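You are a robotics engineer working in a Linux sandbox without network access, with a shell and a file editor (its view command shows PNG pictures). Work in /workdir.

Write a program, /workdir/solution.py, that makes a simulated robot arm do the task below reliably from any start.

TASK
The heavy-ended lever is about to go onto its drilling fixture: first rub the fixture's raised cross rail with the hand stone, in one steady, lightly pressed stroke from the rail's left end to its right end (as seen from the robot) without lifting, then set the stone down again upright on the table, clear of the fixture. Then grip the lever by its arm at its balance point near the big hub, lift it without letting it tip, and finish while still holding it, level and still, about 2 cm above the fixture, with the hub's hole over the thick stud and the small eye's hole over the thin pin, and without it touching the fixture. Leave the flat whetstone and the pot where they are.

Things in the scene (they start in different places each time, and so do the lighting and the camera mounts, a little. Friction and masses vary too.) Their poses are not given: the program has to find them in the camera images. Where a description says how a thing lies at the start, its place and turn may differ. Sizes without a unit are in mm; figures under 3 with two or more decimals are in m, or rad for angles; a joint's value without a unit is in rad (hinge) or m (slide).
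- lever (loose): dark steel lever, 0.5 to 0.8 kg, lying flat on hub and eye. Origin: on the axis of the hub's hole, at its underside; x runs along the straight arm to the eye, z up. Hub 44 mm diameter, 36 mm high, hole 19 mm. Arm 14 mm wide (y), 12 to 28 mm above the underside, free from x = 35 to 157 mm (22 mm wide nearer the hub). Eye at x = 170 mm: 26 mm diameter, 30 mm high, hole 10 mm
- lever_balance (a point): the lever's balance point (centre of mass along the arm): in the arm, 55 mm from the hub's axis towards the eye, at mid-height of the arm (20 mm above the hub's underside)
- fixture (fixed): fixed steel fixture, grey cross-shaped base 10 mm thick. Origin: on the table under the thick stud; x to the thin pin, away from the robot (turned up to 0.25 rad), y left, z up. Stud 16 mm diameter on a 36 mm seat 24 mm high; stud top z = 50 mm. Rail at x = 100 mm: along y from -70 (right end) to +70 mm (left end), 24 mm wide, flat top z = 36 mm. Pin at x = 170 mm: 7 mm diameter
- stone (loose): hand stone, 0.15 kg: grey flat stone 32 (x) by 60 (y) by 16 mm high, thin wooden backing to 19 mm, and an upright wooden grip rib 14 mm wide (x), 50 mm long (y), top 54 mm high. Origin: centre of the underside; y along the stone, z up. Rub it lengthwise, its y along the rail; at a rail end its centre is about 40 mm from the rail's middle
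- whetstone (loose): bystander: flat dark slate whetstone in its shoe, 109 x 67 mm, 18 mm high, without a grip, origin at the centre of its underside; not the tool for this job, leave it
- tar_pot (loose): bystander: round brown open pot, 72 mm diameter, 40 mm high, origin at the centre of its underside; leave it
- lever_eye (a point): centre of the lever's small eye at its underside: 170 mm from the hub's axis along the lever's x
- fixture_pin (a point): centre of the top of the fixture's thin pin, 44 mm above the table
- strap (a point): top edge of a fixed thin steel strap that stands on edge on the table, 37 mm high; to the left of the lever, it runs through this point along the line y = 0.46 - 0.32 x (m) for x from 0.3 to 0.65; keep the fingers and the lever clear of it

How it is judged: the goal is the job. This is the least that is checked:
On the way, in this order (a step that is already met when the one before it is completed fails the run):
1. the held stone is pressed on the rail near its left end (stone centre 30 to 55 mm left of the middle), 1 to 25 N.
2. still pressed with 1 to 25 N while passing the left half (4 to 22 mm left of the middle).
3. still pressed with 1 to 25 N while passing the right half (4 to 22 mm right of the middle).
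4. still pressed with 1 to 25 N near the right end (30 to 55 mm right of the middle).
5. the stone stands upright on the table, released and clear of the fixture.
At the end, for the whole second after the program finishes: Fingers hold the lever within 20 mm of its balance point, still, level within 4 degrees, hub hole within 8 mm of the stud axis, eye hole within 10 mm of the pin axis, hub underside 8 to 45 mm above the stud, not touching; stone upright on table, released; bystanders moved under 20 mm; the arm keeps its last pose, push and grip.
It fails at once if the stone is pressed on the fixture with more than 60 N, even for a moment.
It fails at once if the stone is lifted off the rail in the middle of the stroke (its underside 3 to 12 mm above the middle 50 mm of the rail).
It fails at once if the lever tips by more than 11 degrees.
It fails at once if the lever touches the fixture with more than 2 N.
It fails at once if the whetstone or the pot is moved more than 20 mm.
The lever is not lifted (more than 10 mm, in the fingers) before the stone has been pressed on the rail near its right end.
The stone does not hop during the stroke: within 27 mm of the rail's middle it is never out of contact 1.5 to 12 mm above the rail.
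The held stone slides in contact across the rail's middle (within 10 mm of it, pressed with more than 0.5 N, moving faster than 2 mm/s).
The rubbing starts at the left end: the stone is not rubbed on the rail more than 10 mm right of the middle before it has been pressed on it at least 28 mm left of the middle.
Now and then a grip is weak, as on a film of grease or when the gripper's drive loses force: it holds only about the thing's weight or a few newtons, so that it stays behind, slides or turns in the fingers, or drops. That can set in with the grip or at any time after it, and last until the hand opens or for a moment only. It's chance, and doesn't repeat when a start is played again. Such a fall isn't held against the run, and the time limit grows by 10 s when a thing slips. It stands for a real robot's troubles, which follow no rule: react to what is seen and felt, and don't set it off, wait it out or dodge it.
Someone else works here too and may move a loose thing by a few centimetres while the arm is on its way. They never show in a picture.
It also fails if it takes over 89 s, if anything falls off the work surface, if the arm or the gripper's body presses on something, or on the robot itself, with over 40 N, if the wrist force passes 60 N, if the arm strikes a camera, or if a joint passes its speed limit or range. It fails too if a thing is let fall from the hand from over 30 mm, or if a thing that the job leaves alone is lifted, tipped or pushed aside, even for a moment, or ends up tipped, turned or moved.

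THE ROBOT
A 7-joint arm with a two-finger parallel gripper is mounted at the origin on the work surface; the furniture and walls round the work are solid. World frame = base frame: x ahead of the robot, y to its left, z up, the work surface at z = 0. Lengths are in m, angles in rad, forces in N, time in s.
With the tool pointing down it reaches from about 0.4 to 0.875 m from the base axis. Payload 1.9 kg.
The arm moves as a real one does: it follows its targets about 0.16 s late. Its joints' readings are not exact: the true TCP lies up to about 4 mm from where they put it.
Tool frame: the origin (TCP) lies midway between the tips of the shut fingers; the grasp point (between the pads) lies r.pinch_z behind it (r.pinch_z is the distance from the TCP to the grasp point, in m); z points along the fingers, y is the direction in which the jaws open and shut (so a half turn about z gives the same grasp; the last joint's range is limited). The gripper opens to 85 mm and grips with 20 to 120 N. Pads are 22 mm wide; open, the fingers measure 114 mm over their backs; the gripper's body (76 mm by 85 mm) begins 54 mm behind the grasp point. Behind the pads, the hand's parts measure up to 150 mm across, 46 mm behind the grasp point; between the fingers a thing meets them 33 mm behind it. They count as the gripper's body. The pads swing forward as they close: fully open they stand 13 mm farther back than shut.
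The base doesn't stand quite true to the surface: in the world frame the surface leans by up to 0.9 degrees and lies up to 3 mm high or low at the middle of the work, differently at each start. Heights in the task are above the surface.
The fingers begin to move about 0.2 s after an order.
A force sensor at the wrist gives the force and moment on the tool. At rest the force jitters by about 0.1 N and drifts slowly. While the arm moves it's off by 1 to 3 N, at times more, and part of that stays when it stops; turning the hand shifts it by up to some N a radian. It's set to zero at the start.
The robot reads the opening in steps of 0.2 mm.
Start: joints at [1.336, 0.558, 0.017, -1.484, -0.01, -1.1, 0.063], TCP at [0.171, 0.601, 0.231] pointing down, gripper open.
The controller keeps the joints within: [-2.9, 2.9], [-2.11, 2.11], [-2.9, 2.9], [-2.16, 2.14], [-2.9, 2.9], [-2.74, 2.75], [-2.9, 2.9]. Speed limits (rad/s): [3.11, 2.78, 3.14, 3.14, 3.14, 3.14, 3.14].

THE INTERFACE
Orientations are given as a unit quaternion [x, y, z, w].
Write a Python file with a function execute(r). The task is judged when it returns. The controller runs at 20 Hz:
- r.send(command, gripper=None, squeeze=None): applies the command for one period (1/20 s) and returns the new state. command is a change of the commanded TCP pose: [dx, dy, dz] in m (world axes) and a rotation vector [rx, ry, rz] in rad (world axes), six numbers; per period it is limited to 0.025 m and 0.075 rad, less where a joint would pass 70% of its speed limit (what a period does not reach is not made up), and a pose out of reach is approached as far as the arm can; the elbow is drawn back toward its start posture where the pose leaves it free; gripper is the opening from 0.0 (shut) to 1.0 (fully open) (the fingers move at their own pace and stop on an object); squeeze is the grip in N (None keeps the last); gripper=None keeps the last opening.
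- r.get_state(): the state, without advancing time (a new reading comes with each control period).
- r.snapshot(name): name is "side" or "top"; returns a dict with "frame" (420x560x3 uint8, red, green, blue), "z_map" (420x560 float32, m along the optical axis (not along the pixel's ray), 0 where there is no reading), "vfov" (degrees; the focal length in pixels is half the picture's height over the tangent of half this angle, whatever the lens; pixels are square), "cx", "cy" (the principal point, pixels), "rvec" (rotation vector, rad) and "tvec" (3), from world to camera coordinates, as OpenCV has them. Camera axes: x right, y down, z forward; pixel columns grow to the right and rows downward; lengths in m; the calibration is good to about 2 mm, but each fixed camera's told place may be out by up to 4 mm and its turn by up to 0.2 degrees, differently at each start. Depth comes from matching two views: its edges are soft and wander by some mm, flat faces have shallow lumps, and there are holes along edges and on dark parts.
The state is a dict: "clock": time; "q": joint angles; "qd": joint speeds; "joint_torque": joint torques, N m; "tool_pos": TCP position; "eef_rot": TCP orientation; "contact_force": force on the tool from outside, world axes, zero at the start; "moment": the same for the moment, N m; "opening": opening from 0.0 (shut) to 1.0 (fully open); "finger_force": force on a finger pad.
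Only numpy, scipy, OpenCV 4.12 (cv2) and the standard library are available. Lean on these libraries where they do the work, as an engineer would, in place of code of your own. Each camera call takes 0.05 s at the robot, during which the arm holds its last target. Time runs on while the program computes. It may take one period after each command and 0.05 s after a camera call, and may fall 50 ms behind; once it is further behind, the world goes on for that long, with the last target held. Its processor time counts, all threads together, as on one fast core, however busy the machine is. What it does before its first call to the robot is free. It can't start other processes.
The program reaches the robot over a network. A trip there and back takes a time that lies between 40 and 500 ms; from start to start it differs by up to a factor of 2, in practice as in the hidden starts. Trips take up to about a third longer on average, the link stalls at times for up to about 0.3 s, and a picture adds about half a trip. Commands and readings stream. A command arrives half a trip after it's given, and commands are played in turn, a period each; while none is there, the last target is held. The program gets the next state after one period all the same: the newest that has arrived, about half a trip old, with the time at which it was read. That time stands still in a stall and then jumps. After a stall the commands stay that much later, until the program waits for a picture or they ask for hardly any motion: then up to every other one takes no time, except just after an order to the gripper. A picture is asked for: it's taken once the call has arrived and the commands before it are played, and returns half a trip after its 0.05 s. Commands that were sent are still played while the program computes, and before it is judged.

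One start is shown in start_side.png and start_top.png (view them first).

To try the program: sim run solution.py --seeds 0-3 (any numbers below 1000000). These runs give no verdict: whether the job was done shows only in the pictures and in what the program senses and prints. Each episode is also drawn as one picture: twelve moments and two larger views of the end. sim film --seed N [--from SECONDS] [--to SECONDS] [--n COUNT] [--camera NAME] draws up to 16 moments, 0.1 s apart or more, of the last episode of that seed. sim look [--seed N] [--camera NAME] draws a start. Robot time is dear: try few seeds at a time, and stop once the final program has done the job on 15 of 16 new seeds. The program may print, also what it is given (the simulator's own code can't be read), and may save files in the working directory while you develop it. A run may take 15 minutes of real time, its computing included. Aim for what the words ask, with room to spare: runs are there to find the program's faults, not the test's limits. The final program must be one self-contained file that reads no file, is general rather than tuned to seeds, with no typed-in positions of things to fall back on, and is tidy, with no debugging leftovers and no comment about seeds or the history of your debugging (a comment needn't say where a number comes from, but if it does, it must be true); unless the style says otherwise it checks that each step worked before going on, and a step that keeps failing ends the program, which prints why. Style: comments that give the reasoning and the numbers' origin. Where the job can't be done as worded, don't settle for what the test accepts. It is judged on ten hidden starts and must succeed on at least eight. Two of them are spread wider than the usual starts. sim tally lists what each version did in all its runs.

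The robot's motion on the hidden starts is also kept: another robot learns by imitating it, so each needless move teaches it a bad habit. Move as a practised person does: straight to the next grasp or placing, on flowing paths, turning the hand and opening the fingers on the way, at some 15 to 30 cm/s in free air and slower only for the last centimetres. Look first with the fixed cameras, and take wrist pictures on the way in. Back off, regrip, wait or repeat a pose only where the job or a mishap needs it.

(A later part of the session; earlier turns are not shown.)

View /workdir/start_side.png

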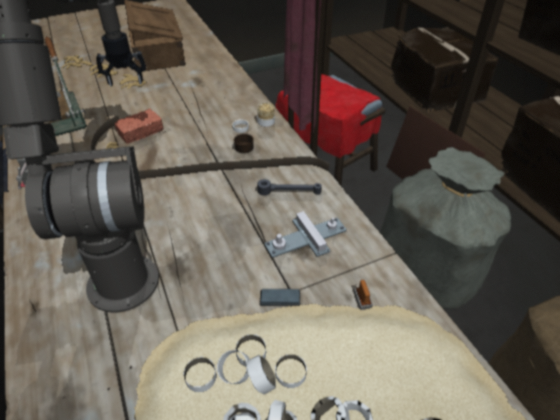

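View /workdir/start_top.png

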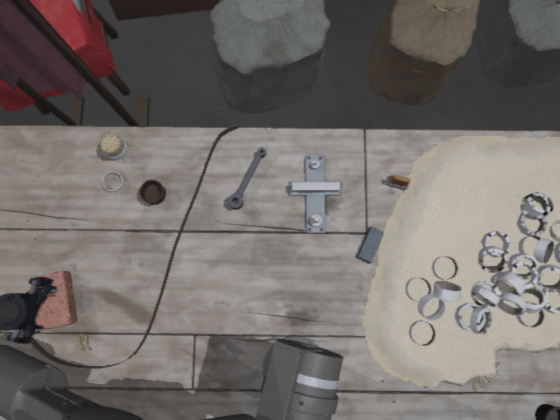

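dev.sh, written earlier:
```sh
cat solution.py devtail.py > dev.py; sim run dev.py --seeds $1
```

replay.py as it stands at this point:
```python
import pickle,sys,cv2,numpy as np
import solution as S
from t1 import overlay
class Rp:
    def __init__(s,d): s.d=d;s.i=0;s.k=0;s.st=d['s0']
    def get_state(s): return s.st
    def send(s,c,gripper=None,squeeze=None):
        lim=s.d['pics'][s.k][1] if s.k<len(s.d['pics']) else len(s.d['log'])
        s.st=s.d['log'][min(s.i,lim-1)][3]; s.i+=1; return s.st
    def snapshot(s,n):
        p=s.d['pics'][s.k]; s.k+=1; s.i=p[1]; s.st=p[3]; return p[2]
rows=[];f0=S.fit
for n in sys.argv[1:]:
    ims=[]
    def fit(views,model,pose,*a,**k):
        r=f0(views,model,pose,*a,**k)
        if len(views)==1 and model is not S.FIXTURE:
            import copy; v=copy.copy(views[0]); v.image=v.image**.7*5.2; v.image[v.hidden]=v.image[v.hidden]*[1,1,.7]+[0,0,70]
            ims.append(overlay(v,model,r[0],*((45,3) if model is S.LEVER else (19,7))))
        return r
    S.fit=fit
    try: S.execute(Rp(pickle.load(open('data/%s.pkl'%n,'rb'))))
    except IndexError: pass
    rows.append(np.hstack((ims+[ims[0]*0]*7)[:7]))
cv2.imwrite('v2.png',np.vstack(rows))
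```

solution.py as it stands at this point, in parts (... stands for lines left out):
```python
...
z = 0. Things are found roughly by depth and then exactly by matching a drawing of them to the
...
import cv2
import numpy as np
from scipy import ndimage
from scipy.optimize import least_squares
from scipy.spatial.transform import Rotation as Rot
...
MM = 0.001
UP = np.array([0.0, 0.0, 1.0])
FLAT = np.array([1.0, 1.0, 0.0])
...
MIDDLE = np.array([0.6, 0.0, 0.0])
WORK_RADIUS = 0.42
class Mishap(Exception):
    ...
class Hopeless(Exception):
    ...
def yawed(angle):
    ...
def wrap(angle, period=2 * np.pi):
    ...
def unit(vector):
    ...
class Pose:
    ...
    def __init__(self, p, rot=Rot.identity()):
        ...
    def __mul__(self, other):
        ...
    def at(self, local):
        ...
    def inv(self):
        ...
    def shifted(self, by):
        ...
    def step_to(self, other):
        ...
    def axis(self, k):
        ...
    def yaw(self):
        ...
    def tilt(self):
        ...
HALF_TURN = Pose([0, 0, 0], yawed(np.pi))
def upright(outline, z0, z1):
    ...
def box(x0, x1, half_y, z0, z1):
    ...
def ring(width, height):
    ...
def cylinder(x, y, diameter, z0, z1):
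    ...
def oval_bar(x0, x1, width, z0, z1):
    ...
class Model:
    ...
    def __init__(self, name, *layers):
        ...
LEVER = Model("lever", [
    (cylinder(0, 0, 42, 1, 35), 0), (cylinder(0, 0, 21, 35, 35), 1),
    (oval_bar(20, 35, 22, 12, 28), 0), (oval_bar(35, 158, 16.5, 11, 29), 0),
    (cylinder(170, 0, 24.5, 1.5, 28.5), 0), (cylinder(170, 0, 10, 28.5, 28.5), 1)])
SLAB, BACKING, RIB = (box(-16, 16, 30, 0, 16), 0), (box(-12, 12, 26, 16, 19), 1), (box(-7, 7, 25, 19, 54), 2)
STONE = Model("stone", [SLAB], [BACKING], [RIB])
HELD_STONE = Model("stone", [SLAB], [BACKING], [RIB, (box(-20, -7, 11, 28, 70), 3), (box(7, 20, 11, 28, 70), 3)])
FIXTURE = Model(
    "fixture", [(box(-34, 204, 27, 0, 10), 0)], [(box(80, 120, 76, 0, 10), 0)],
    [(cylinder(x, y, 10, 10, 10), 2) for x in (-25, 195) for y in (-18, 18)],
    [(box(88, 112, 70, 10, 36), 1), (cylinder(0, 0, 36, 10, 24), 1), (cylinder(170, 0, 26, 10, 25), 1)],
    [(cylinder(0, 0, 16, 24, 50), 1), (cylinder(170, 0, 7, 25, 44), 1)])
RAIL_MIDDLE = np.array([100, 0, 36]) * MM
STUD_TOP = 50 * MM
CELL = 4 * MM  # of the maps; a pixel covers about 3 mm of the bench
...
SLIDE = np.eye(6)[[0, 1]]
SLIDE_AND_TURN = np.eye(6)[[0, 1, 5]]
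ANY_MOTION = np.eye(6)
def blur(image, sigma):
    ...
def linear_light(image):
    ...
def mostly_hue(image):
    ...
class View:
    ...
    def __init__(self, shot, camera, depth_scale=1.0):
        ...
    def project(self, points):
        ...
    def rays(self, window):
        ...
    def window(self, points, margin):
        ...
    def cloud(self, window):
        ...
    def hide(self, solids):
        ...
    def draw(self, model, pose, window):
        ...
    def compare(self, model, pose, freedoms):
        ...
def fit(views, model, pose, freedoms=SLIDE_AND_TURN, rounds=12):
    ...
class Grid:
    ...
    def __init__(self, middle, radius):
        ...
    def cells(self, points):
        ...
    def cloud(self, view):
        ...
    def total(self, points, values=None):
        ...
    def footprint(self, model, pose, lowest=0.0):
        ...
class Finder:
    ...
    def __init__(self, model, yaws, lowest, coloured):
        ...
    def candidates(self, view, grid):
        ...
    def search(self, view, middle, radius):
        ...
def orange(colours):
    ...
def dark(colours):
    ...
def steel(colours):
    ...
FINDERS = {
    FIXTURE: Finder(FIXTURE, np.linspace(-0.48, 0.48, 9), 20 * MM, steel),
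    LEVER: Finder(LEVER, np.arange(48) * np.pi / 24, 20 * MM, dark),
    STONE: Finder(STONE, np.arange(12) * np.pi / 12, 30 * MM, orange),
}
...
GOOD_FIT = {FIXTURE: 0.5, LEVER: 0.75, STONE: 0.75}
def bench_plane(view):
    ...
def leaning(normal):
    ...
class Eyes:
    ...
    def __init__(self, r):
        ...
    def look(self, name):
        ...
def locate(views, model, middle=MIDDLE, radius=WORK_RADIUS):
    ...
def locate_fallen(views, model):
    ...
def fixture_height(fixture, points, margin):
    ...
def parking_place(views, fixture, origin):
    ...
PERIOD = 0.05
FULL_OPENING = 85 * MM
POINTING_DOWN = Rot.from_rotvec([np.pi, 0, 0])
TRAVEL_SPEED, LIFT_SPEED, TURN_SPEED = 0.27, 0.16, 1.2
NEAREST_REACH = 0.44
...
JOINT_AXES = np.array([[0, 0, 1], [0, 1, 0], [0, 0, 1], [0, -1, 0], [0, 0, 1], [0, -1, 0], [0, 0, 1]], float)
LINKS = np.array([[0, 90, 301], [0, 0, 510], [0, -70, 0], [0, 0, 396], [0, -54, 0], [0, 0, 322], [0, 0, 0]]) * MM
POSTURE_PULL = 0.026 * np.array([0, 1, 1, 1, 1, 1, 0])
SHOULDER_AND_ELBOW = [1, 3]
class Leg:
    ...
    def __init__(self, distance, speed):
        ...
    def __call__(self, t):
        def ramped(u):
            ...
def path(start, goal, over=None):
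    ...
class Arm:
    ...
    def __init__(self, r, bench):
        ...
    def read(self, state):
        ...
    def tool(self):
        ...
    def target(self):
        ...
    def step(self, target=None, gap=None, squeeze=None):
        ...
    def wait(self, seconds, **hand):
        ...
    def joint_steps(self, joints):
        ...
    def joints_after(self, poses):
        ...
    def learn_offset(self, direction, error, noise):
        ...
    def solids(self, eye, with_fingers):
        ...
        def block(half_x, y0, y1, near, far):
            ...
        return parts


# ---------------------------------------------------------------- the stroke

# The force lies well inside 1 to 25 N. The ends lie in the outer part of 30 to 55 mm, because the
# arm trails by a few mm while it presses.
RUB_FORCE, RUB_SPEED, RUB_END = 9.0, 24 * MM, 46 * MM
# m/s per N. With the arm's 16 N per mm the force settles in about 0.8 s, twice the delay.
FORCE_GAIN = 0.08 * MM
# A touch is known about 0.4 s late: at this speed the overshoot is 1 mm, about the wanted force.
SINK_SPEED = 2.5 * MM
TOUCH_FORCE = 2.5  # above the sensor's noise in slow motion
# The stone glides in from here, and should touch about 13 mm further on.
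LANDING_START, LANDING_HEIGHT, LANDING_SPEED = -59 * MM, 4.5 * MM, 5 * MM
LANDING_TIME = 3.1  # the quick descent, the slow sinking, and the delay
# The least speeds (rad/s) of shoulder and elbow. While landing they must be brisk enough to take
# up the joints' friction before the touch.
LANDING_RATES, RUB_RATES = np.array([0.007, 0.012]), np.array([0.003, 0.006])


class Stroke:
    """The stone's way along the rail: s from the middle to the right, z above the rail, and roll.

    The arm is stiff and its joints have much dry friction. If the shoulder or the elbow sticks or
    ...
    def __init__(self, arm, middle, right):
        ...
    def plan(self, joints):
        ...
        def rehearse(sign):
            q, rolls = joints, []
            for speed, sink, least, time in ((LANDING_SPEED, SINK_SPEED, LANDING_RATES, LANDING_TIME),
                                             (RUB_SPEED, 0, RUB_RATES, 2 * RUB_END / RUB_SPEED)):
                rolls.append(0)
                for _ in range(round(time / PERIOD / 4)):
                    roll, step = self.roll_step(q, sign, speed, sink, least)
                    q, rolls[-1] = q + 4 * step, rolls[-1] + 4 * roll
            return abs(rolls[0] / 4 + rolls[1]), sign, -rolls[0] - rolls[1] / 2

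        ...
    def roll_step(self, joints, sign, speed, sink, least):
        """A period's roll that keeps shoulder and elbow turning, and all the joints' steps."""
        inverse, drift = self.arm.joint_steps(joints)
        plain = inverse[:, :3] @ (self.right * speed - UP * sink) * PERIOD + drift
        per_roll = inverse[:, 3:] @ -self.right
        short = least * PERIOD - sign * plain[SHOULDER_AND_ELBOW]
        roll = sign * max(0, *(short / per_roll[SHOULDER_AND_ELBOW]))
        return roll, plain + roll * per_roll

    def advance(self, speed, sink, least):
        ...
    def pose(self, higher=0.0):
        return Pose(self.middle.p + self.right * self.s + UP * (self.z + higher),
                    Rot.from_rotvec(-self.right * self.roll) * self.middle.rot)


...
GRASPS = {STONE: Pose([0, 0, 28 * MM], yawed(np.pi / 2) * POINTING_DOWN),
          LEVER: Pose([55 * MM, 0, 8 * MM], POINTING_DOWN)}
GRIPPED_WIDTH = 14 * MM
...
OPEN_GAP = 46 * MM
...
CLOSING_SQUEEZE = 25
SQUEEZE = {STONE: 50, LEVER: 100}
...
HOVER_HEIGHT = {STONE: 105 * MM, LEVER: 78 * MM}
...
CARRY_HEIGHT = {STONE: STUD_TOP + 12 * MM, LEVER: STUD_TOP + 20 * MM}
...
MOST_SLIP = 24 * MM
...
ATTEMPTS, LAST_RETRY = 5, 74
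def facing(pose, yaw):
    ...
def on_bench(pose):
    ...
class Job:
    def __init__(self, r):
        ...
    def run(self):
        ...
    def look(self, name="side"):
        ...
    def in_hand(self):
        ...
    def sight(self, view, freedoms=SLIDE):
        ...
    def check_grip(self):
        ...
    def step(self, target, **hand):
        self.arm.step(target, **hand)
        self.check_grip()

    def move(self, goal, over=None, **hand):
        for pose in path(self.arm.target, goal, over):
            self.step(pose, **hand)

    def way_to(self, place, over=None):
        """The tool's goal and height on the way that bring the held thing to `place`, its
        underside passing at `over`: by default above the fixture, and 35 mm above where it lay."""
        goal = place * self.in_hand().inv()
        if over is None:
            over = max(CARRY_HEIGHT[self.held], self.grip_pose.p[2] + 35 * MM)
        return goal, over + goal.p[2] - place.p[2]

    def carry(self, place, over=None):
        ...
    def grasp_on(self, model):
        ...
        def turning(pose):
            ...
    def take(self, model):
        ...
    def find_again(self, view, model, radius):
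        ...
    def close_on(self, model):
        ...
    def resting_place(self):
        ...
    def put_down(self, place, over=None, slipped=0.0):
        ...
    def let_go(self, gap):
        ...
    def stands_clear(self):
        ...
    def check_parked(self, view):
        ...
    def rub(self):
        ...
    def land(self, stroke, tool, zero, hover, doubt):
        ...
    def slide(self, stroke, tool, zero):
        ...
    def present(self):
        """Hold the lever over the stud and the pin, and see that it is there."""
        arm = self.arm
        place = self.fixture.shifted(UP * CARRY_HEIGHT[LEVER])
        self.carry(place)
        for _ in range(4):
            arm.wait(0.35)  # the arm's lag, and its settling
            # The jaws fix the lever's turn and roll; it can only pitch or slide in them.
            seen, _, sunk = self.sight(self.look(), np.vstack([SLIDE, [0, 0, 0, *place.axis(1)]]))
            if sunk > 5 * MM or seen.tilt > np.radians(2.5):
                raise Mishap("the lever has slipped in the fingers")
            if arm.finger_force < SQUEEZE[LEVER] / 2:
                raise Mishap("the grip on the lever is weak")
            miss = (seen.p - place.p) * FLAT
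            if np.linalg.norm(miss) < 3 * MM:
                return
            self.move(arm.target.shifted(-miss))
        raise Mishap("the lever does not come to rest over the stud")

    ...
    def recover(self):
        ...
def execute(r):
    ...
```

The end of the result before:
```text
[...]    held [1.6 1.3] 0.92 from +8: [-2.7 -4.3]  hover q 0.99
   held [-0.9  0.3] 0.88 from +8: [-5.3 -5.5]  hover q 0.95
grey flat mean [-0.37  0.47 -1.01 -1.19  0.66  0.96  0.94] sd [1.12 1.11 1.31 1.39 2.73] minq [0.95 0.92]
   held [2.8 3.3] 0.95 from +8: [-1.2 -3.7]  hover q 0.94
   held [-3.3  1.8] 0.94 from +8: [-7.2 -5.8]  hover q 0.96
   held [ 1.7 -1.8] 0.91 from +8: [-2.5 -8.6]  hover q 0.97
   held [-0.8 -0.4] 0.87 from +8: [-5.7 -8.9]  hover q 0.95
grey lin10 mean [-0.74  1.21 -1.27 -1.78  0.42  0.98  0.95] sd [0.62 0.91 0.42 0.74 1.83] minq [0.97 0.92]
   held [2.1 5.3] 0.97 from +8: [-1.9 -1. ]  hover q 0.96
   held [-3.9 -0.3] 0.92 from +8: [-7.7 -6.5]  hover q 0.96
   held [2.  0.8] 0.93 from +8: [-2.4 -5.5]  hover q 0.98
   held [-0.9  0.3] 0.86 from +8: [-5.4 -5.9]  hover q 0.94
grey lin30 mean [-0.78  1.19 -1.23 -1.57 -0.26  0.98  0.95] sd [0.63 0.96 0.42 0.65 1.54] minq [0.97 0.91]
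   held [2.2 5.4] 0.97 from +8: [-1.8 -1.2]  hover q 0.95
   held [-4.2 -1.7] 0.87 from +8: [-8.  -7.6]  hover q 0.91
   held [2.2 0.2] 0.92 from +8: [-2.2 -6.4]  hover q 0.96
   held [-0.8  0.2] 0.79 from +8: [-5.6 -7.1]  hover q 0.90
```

```bash
cd /workdir; sed -i '/self.sight(self.look()); arm.wait(0.4/d' solution.py; sh dev.sh 8-15 | grep -v drawn | cut -c1-170
```

```text
seed 8: ran (27.92 s, 0.27 s of it while the program computed)
  peaks (forces smoothed over 0.04 s; joint_speed as a share of its limit): {'wrist_N': 13.37, 'joint_speed': 0.44}; upsets: ['stone was moved 16 mm at 4.6 s']
  printed:
    refind stone [ 8.8 12.5 -0. ] -0.04
    plan 1 -0.046
    sight stone [ 0.1 -0.  -0. ] sunk -0.0 tilt 2.6 q 0.9 off [0. 0. 0.] fix [100.4  58.6  62.2]
    landed -45.7 -0.4 -0.01
    stroke [ 7.6 11.3  8.9] -0.2 -0.009
    down 2.5 [  92. -160.    0.]
    refind stone [-5.7 -2.1  0. ] -0.017
    refind lever [-0.3 -0.2  0. ] -0.002
    sight lever [-0.1 -6.6 -0. ] sunk 6.0 tilt 0.0 q 0.98 off [0.1 0.  0. ] fix [ 96.2 262.4   1.4]
    sight lever [-0.5  2.1  0. ] sunk -1.7 tilt 0.6 q 0.99 off [-0.3 -6.2  0. ] fix [ 0.7  2.1 72.3]
    Done: the lever is held over the fixture.
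    r216747993 end 26.5
seed 9: ran (27.42 s, 0.26 s of it while the program computed)
  peaks (forces smoothed over 0.04 s; joint_speed as a share of its limit): {'wrist_N': 13.1, 'joint_speed': 0.42}; upsets: ['stone was moved 22 mm at 4.3 s']
  printed:
    refind stone [-19.1 -11.7   0. ] -0.017
    plan 1 -0.04
    sight stone [-0.9  2.1  0. ] sunk -1.1 tilt 2.3 q 0.95 off [0. 0. 0.] fix [99.8 60.6 62.6]
    landed -45.0 -0.8 -0.007
    stroke [ 7.4 11.6  8.8] -0.6 -0.006
    down 2.8 [ 188. -116.    0.]
    refind stone [-4.2 -2.2  0. ] -0.019
    refind lever [-0.2  0.8  0. ] -0.008
    sight lever [-0.7 -2.6 -0. ] sunk 2.2 tilt 0.0 q 0.97 off [-0.8 -0.1  0. ] fix [ 79.3 251.4   2.1]
    sight lever [0.6 1.7 0. ] sunk -1.8 tilt 0.1 q 0.99 off [-0.8 -2.5  0. ] fix [ 1.6  2.  71.3]
    Done: the lever is held over the fixture.
    r216743837 end 26.0
seed 10: ran (28.88 s, 0.25 s of it while the program computed)
  peaks (forces smoothed over 0.04 s; joint_speed as a share of its limit): {'wrist_N': 10.92, 'joint_speed': 0.4}
  printed:
    refind stone [ 1.3 -3.2 -0. ] -0.019
    plan 1 -0.089
    sight stone [-2.8  0.2  0.3] sunk 0.9 tilt 5.4 q 0.97 off [0. 0. 0.] fix [99.7 59.6 64.7]
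    landed -44.0 -1.3 -0.008
    stroke [10.2 11.3 10.7] -0.8 0.035
    down 3.0 [ 192. -116.    0.]
    refind stone [-2.6 -3.   0. ] -0.028
    refind lever [-0.5  0.5 -0. ] 0.003
    sight lever [-0.6  1.1 -0. ] sunk -1.0 tilt 0.0 q 0.98 off [-2.3  0.4  0. ] fix [-140.8  314.     2.6]
    sight lever [-2.1  0.6 -0. ] sunk 0.1 tilt 0.5 q 0.98 off [-2.   1.4  0. ] fix [-1.7  1.1 69.4]
    Done: the lever is held over the fixture.
    r216743269 end 27.5
seed 11: ran (29.45 s, 0.25 s of it while the program computed)
  peaks (forces smoothed over 0.04 s; joint_speed as a share of its limit): {'wrist_N': 14.14, 'joint_speed': 0.41}
  printed:
    refind stone [ 1.6 -2.  -0. ] -0.011
    plan 1 -0.01
    sight stone [-2.1  3.7  0. ] sunk -2.5 tilt 0.8 q 0.88 off [0. 0. 0.] fix [99.7 62.6 64.2]
    landed -44.5 -1.0 -0.004
    stroke [ 9.1 11.4  9.9] -0.7 -0.002
    down 2.8 [ 168. -140.    0.]
    refind stone [-3.4  1.3  0. ] -0.006
    refind lever [-0.1  2.5  0. ] -0.001
    sight lever [-1.6 -1.1 -0. ] sunk 0.6 tilt 0.0 q 0.99 off [-1.7  0.4  0. ] fix [-55.5 361.8   1.9]
    sight lever [-2.   0.3  0. ] sunk 0.4 tilt 0.1 q 0.99 off [-2.  -0.5  0. ] fix [-2.1  1.3 70.3]
    Done: the lever is held over the fixture.
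    r216744503 end 28.0
seed 12: ran (28.99 s, 0.26 s of it while the program computed)
  peaks (forces smoothed over 0.04 s; joint_speed as a share of its limit): {'wrist_N': 7.76, 'joint_speed': 0.45}
  printed:
    refind stone [-0.2 -2.3 -0. ] -0.007
    plan 1 -0.043
    sight stone [-3.   6.4  0.1] sunk -4.6 tilt 2.6 q 0.94 off [0. 0. 0.] fix [97.5 66.1 64.6]
    landed -43.5 -1.5 -0.026
    stroke [5.9 8.  7.2] -2.1 0.042
    down 4.4 [  12. -116.    0.]
    refind stone [-4.2  1.2  0. ] -0.015
    refind lever [-0.6 -0.5 -0. ] 0.002
    sight lever [-0.2 -0.5  0. ] sunk 0.3 tilt 0.1 q 0.98 off [-2.4  0.4  0. ] fix [-17.3 237.7   1.7]
    sight lever [-0.9  0.8  0. ] sunk -0.5 tilt 0.3 q 0.98 off [-2.6 -0.   0. ] fix [-0.7  1.4 71. ]
    Done: the lever is held over the fixture.
    r216803144 end 27.6
seed 13: ran (27.26 s, 0.29 s of it while the program computed)
  peaks (forces smoothed over 0.04 s; joint_speed as a share of its limit): {'wrist_N': 26.52, 'joint_speed': 0.42}; upsets: ['stone was moved 32 mm at 3.7 s']
  printed:
    refind stone [-18.1 -27.1   0. ] 0.014
    plan -1 0.04
    sight stone [-0.4  3.4 -0. ] sunk -2.6 tilt 2.2 q 0.92 off [0. 0. 0.] fix [101.1  61.9  63.6]
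    landed -45.2 -0.6 0.012
    stroke [ 8.7 10.4  9.5] -0.5 0.011
    down 2.1 [  12. -112.    0.]
    refind stone [-4. -2.  0.] -0.017
    refind lever [0.2 0.2 0. ] -0.006
    sight lever [ 0.5 -3.  -0. ] sunk 2.5 tilt 0.0 q 0.97 off [-0.3  0.   0. ] fix [-96.9 192.9   2.4]
    sight lever [-0.9  0.6  0. ] sunk -0.3 tilt 0.1 q 0.98 off [-1.  -2.6  0. ] fix [-1.   1.  70.5]
    Done: the lever is held over the fixture.
    r216801390 end 25.9
seed 14: ran (28.25 s, 0.21 s of it while the program computed)
  peaks (forces smoothed over 0.04 s; joint_speed as a share of its limit): {'wrist_N': 19.92, 'joint_speed': 0.42}
  printed:
    refind stone [-3.1  1.5  0. ] 0.034
    plan -1 0.03
    sight stone [-1.5  0.2  0. ] sunk -0.7 tilt 1.8 q 0.98 off [0. 0. 0.] fix [101.9  60.9  62.1]
    landed -45.7 -0.4 0.03
    stroke [ 6.5 10.   8.4] -0.5 -0.021
    down 2.3 [   8. -116.    0.]
    refind stone [-5.6 -8.9  0. ] 0.008
    refind lever [-0.3 -0.6  0. ] -0.009
    sight lever [ 0.5 -1.9 -0. ] sunk 1.7 tilt 0.1 q 0.96 off [1.2 0.2 0. ] fix [ 84.3 176.9   0. ]
    sight lever [1.7 3.4 0. ] sunk -3.8 tilt 0.7 q 0.98 off [ 1.2 -1.6  0. ] fix [ 3.   1.2 72. ]
    sight lever [1.2 2.3 0. ] sunk -2.6 tilt 0.3 q 0.98 off [ 1.2 -1.6  0. ] fix [-4.8  1.8 68.1]
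    sight lever [-0.4  1.6  0. ] sunk -1.0 tilt 0.3 q 0.98 off [ 1.2 -1.6  0. ] fix [ 1.6 -1.2 69.6]
    Done: the lever is held over the fixture.
    r216798324 end 26.9
seed 15: ran (28.57 s, 0.2 s of it while the program computed)
  peaks (forces smoothed over 0.04 s; joint_speed as a share of its limit): {'wrist_N': 21.2, 'joint_speed': 0.44}
  printed:
    refind stone [ 0.2 -0.5 -0. ] -0.027
    plan 1 -0.092
    sight stone [-3.5  2.7  0.3] sunk -1.6 tilt 5.5 q 0.98 off [0. 0. 0.] fix [97.9 61.8 65.2]
    landed -43.7 -1.4 -0.049
    stroke [ 3.5 13.3 10.4] -0.8 0.085
    down 3.0 [  12. -120.    0.]
    refind stone [-1.4 -0.1  0. ] -0.014
    refind lever [-0.3 -0.5 -0. ] -0.003
    sight lever [-0.  -4.8  0. ] sunk 4.0 tilt 0.1 q 0.98 off [-2.8  0.6  0. ] fix [ 68.3 140.5   1.5]
    sight lever [-0.2  1.   0. ] sunk -0.9 tilt 0.3 q 0.99 off [-4.1 -3.5  0. ] fix [-0.2  1.7 71.7]
    Done: the lever is held over the fixture.
    r216812215 end 27.1
8 run
```

```bash
cd /workdir; cat > t9.py <<'E'
import pickle,sys,numpy as np,io,contextlib
np.set_printoptions(linewidth=200,suppress=True)
import solution as S
exec(open('replay.py').read().split('rows=[]')[0])
p0=S.Stroke.plan
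def plan(s,q):
    out=[];j=q
    for speed,sink,T in ((.005,.0025,3.1),(.024,0,3.8)):
        for k in range(round(T/.05)):
            inv,dr=s.arm.joint_steps(j); pl=inv[:,:3]@(s.right*speed-S.UP*sink)*.05+dr
            if k%24==2: out.append('%s d%s'%(np.round(pl[[1,3]]*2e4),np.round(dr[[1,3]]*2e4)))
            j=j+pl
    print(' '.join(out),'per roll',np.round((inv[:,3:]@-s.right)[[1,3]],2),'q3 %.2f'%q[2],file=sys.stderr)
    p0(s,q); print('   ',s.sign,round(s.roll,3),file=sys.stderr); raise IndexError
S.Stroke.plan=plan
for n in sys.argv[1:]:
    with contextlib.redirect_stdout(io.StringIO()) as o:
        try: S.execute(Rp(pickle.load(open('data/%s.pkl'%n,'rb'))))
        except IndexError: pass
E
python3 t9.py r216812215 r216803144 r216798324 r216743269 r216421898 r216483277 r216482727 2>&1 | sed 's/  */ /g'
python3 - <<'E'
import pickle,numpy as np
d=pickle.load(open('data/r216798324.pkl','rb'));L=d['log']
C=d['s0']['tool_pos']+np.cumsum([l[0][:3] for l in L],0)
print([(p[1],p[3]['clock']) for p in d['pics'][-3:]])
for k in range(len(L)-42,len(L),2):
    s=L[k][3];print(k,'%.2f'%s['clock'],np.round((C[k]-C[-1])*1e3,1),np.round((s['tool_pos']-C[-1])*1e3,1),s['joint_torque'][:6].round(0),s['q'][2].round(3))
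E
```

```text
[9. 6.] d[ 7. 12.] [8. 2.] d[6. 9.] [ 6. -0.] d[4. 6.] [ -6. -18.] d[4. 5.] [ -6. -16.] d[3. 4.] [ -5. -14.] d[2. 3.] [ -4. -11.] d[2. 3.] per roll [0.3 0.79] q3 0.08
 1 -0.092
[12. 13.] d[ 9. 18.] [10. 8.] d[ 8. 13.] [9. 5.] d[6. 9.] [-2. -8.] d[5. 7.] [-2. -6.] d[4. 6.] [-1. -4.] d[3. 4.] [-0. -2.] d[2. 3.] per roll [0.33 0.83] q3 0.14
 1 -0.043
[-32. -28.] d[-36. -28.] [-17. -19.] d[-20. -19.] [ -8. -13.] d[-12. -13.] [-7. -2.] d[ -9. -10.] [-2. 4.] d[-6. -7.] [ 2. 10.] d[-4. -5.] [ 5. 15.] d[-2. -3.] per roll [0.42 0.87] q3 -0.35
 -1 0.03
[ -6. -12.] d[ -9. -10.] [-2. -9.] d[-5. -7.] [-0. -6.] d[-3. -4.] [-3. -5.] d[-3. -3.] [-1. -1.] d[-2. -2.] [1. 3.] d[-1. -1.] [3. 7.] d[-1. -1.] per roll [0.41 0.9 ] q3 -0.12
 1 -0.089
[13. 15.] d[ 9. 19.] [11. 10.] d[ 8. 13.] [9. 6.] d[6. 9.] [ 1. -2.] d[5. 8.] [ 2. -1.] d[4. 6.] [2. 1.] d[3. 4.] [3. 4.] d[2. 3.] per roll [0.36 0.84] q3 0.16
 1 -0.026
[7. 2.] d[4. 6.] [6. 1.] d[3. 4.] [ 6. -0.] d[2. 3.] [-1. -5.] d[2. 2.] [ 0. -2.] d[1. 2.] [1. 1.] d[1. 2.] [3. 4.] d[1. 1.] per roll [0.37 0.84] q3 0.01
 1 -0.06
[-22. -23.] d[-26. -22.] [-11. -15.] d[-15. -15.] [ -5. -10.] d[ -9. -10.] [-5. -3.] d[-7. -8.] [-1. 3.] d[-4. -5.] [2. 9.] d[-3. -4.] [ 5. 13.] d[-2. -2.] per roll [0.42 0.87] q3 -0.29
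 -1 0.032
[(446, 24.7583), (461, 25.8167), (476, 26.8667)]
434 23.90 [-0.3  9.  -0.1] [27.2 85.4  4.5] [-23. -78.  10.  -4.  -5.   2.] 0.094
436 23.99 [-2.1  3.3 -0. ] [20.2 61.6  4.7] [-19. -74.  10.  -3.  -5.   2.] 0.11
438 24.08 [-2.3  2.6 -0. ] [13.4 39.5  4.9] [-10. -70.   9.  -2.  -5.   2.] 0.125
440 24.20 [-2.3  2.6 -0. ] [ 6.8 18.1  5.1] [ -1. -66.   8.  -1.  -5.   2.] 0.137
442 24.29 [-2.3  2.6 -0. ] [3.8 8.8 5.2] [ -2. -67.   7.  -1.  -4.   2.] 0.139
444 24.39 [-2.3  2.6 -0. ] [2.8 6.  4.8] [ -8. -65.  -1.  -3.  -4.   2.] 0.139
446 24.81 [-2.3  2.6 -0. ] [-1.2  1.2  3.1] [ 14. -29. -11.   0.   4.   2.] 0.12
448 24.88 [-3.1  2.1 -0. ] [-1.6  1.9  2.2] [ 13. -31. -12.   0.   4.   2.] 0.119
450 24.98 [-4.5  1.2 -0. ] [-1.9  2.5  1.5] [ 15. -31. -13.   1.   4.   2.] 0.119
452 25.10 [-5.   0.9 -0. ] [-2.6  2.7  1. ] [ 15. -30. -13.   3.   4.   2.] 0.115
454 25.21 [-5.1  0.9 -0. ] [-3.2  2.4  0.8] [ 15. -31. -13.   2.   4.   2.] 0.11
456 25.31 [-5.1  0.9 -0. ] [-3.7  1.8  1. ] [ 15. -31. -13.   0.   4.   2.] 0.104
458 25.41 [-5.1  0.9 -0. ] [-4.3  1.4  1.1] [ 15. -27. -13.   1.   4.   2.] 0.098
460 25.50 [-5.1  0.9 -0. ] [-5.1  1.3  1. ] [ 15. -26. -13.   4.   4.   2.] 0.093
462 25.92 [-4.6  0.8 -0. ] [-8.5  1.2 -0.6] [ 14. -30. -12.  28.   4.   1.] 0.075
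464 26.01 [-2.5  0.4 -0. ] [-7.1  1.3 -0. ] [ 14. -30. -13.  25.   4.   1.] 0.074
466 26.12 [-0.4  0.1 -0. ] [-5.6  1.3  0.6] [ 15. -25. -14.  26.   4.   1.] 0.073
468 26.22 [0. 0. 0.] [-4.2  1.1  0.9] [ 14. -26. -13.  26.   4.  -1.] 0.07
470 26.32 [0. 0. 0.] [-1.8  0.9  0.9] [ 14. -29. -13.  26.   4.  -2.] 0.067
472 26.41 [0. 0. 0.] [-0.7  0.6  0.7] [ 15. -32. -14.  25.   4.  -2.] 0.063
474 26.52 [0. 0. 0.] [0.  0.4 0.6] [ 15. -33. -13.  25.   4.  -2.] 0.059
```

```bash
cd /workdir; python3 - <<'E'
s=open('solution.py').read()
s=s.replace("return roll, plain + roll * per_roll","return roll, plain")
s=s.replace('''"""A period's roll that keeps shoulder and elbow turning, and all the joints' steps."""''','''"""A period's roll that keeps shoulder and elbow turning, and the joints' steps without it."""''')
s=s.replace("            return abs(rolls[0] / 4 + rolls[1]), sign,","            # Roll before the touch matters only as far as the touch's time is uncertain.\n            return abs(rolls[0] / 4 + rolls[1]), sign,")
s=s.replace("np.array([0.007, 0.012])","np.array([0.006, 0.012])").replace("9.0, 24 * MM, 46 * MM","9.0, 30 * MM, 46 * MM")
s=s.replace('''        return Pose(self.middle.p + self.right * self.s + UP * (self.z + higher),
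''','''        # When rolled, the stone rides on one edge of the 24 mm rail.
        height = self.z + higher + 12 * MM * abs(self.roll)
        return Pose(self.middle.p + self.right * self.s + UP * height,
''')
s=s.replace('''            arm.wait(0.35)  # the arm's lag, and its settling
''','''            self.settle()
''')
s=s.replace('''            miss = (seen.p - place.p) * FLAT
            if np.linalg.norm(miss) < 3 * MM:''','''            # The arm may still be creeping toward its target: what counts is where that leads.
            miss = (seen.p + arm.target.p - arm.tool.p - place.p) * FLAT
            if np.linalg.norm(miss) < 3 * MM:''')
s=s.replace('''    def way_to(''','''    def settle(self):
        """Wait, for 3 s at most, until the arm has been at its target for 0.3 s. Its joints stick
        and slip for a while after a move, by up to 5 mm at the tool."""
        calm = 0
        for _ in range(round(3 / PERIOD)):
            self.step(None)
            near = np.linalg.norm((self.arm.tool.p - self.arm.target.p) * FLAT) < 1.5 * MM
            calm = calm + self.arm.fresh if near else 0
            if calm >= round(0.3 / PERIOD):
                break

    def way_to(''')
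open('solution.py','w').write(s)
E
python3 t9.py r216812215 r216803144 r216798324 r216743269 r216421898 r216483277 r216482727 2>&1 | grep -v per
cat > faults.py <<'E'

_F=list(FAULTS); _J=[]
def _hook(name):
    f=getattr(Job,name)
    def g(self,*a,**k):
        key=name+('_'+self.held.name if self.held else '')
        rec=self.eyes.r
        if _F and _F[0][0]==key:
            _,delay,n,gap=_F.pop(0); rec.fault=[len(rec.log)+delay,n,gap]; print('INJECT',key,delay,n,gap,'t %.1f'%self.arm.clock)
        return f(self,*a,**k)
    setattr(Job,name,g)
for _n in('rub','land','slide','put_down','present','settle'): _hook(_n)
_send=_Rec.send
def _s(s,c,gripper=None,squeeze=None):
    if gripper is not None:
        s.want=gripper
        if gripper>0 and getattr(s,'fault',None) and len(s.log)>s.fault[0]: s.fault=None
    f=getattr(s,'fault',None)
    if f and len(s.log)>=f[0]:
        if len(s.log)<f[0]+f[1]: gripper=f[2]/85
        else: gripper=s.want; s.fault=None
    return _send(s,c,gripper,squeeze)
_Rec.send=_s
E
cat > fault.sh <<'E'
(cat solution.py devtail.py; echo "FAULTS=$2"; cat faults.py) > devf$1.py; sim run devf$1.py --seeds $1-$1 | cut -c1-190
E
sh fault.sh 15 "[('rub_stone',0,14,17),('slide_stone',10,200,13.9),('present_lever',0,16,17),('present_lever',14,2,14.6)]"
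```

```text
    -1 0.158
    -1 0.173
    -1 0.027
    -1 0.045
    1 -0.025
    1 -0.057
    -1 0.027
seed 15: stopped at 40.38 s: the arm or the gripper's body pressed on something with over 40 N (arm forearm on fixture_c2) (40.38 s, 0.21 s of it while the program computed)
  peaks (forces smoothed over 0.04 s; joint_speed as a share of its limit): {'wrist_N': 23.07, 'joint_speed': 0.69}
  printed:
    refind stone [ 0.1 -0.5 -0. ] -0.026
    INJECT rub_stone 0 14 17 t 7.0
    plan -1 0.158
    Trying again: the stone has left the fingers.
    refind stone [-0.8 -1.   0. ] 0.016
    refind stone [ 0.2 -0.8 -0. ] -0.012
    plan -1 0.165
    sight stone [-3.2  3.6 -0.5] sunk -2.5 tilt 9.4 q 0.93 off [0. 0. 0.] fix [96.8 63.2 65. ]
    landed -42.7 -1.9 0.05
    INJECT slide_stone 10 200 13.9 t 19.2
    stroke [ 8.7 10.1  9.5] -1.7 0.047
    The grip on the stone is weak: gripping it anew.
    down 3.3 [  12. -120.    0.]
    refind stone [-0.8  3.9  0. ] -0.012
    refind lever [-0.3 -0.5  0. ] -0.003
    sight lever [ 0.  -4.8  0. ] sunk 4.1 tilt 0.1 q 0.98 off [-2.6  0.6  0. ] fix [ 68.3 140.4   1.5]
    INJECT present_lever 0 16 17 t 31.9
    Trying again: the lever has left the fingers.
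    refind lever [11.2 -1.5  0. ] -3.112
    refind stone [-0.5  4.1  0. ] -0.021
    refind lever [-13.2  -1.8  -0. ] 3.11
seed 15 drawn, picture: /workdir/pics/film_34_15.png
1 run
```

View /workdir/pics/film_34_15.png

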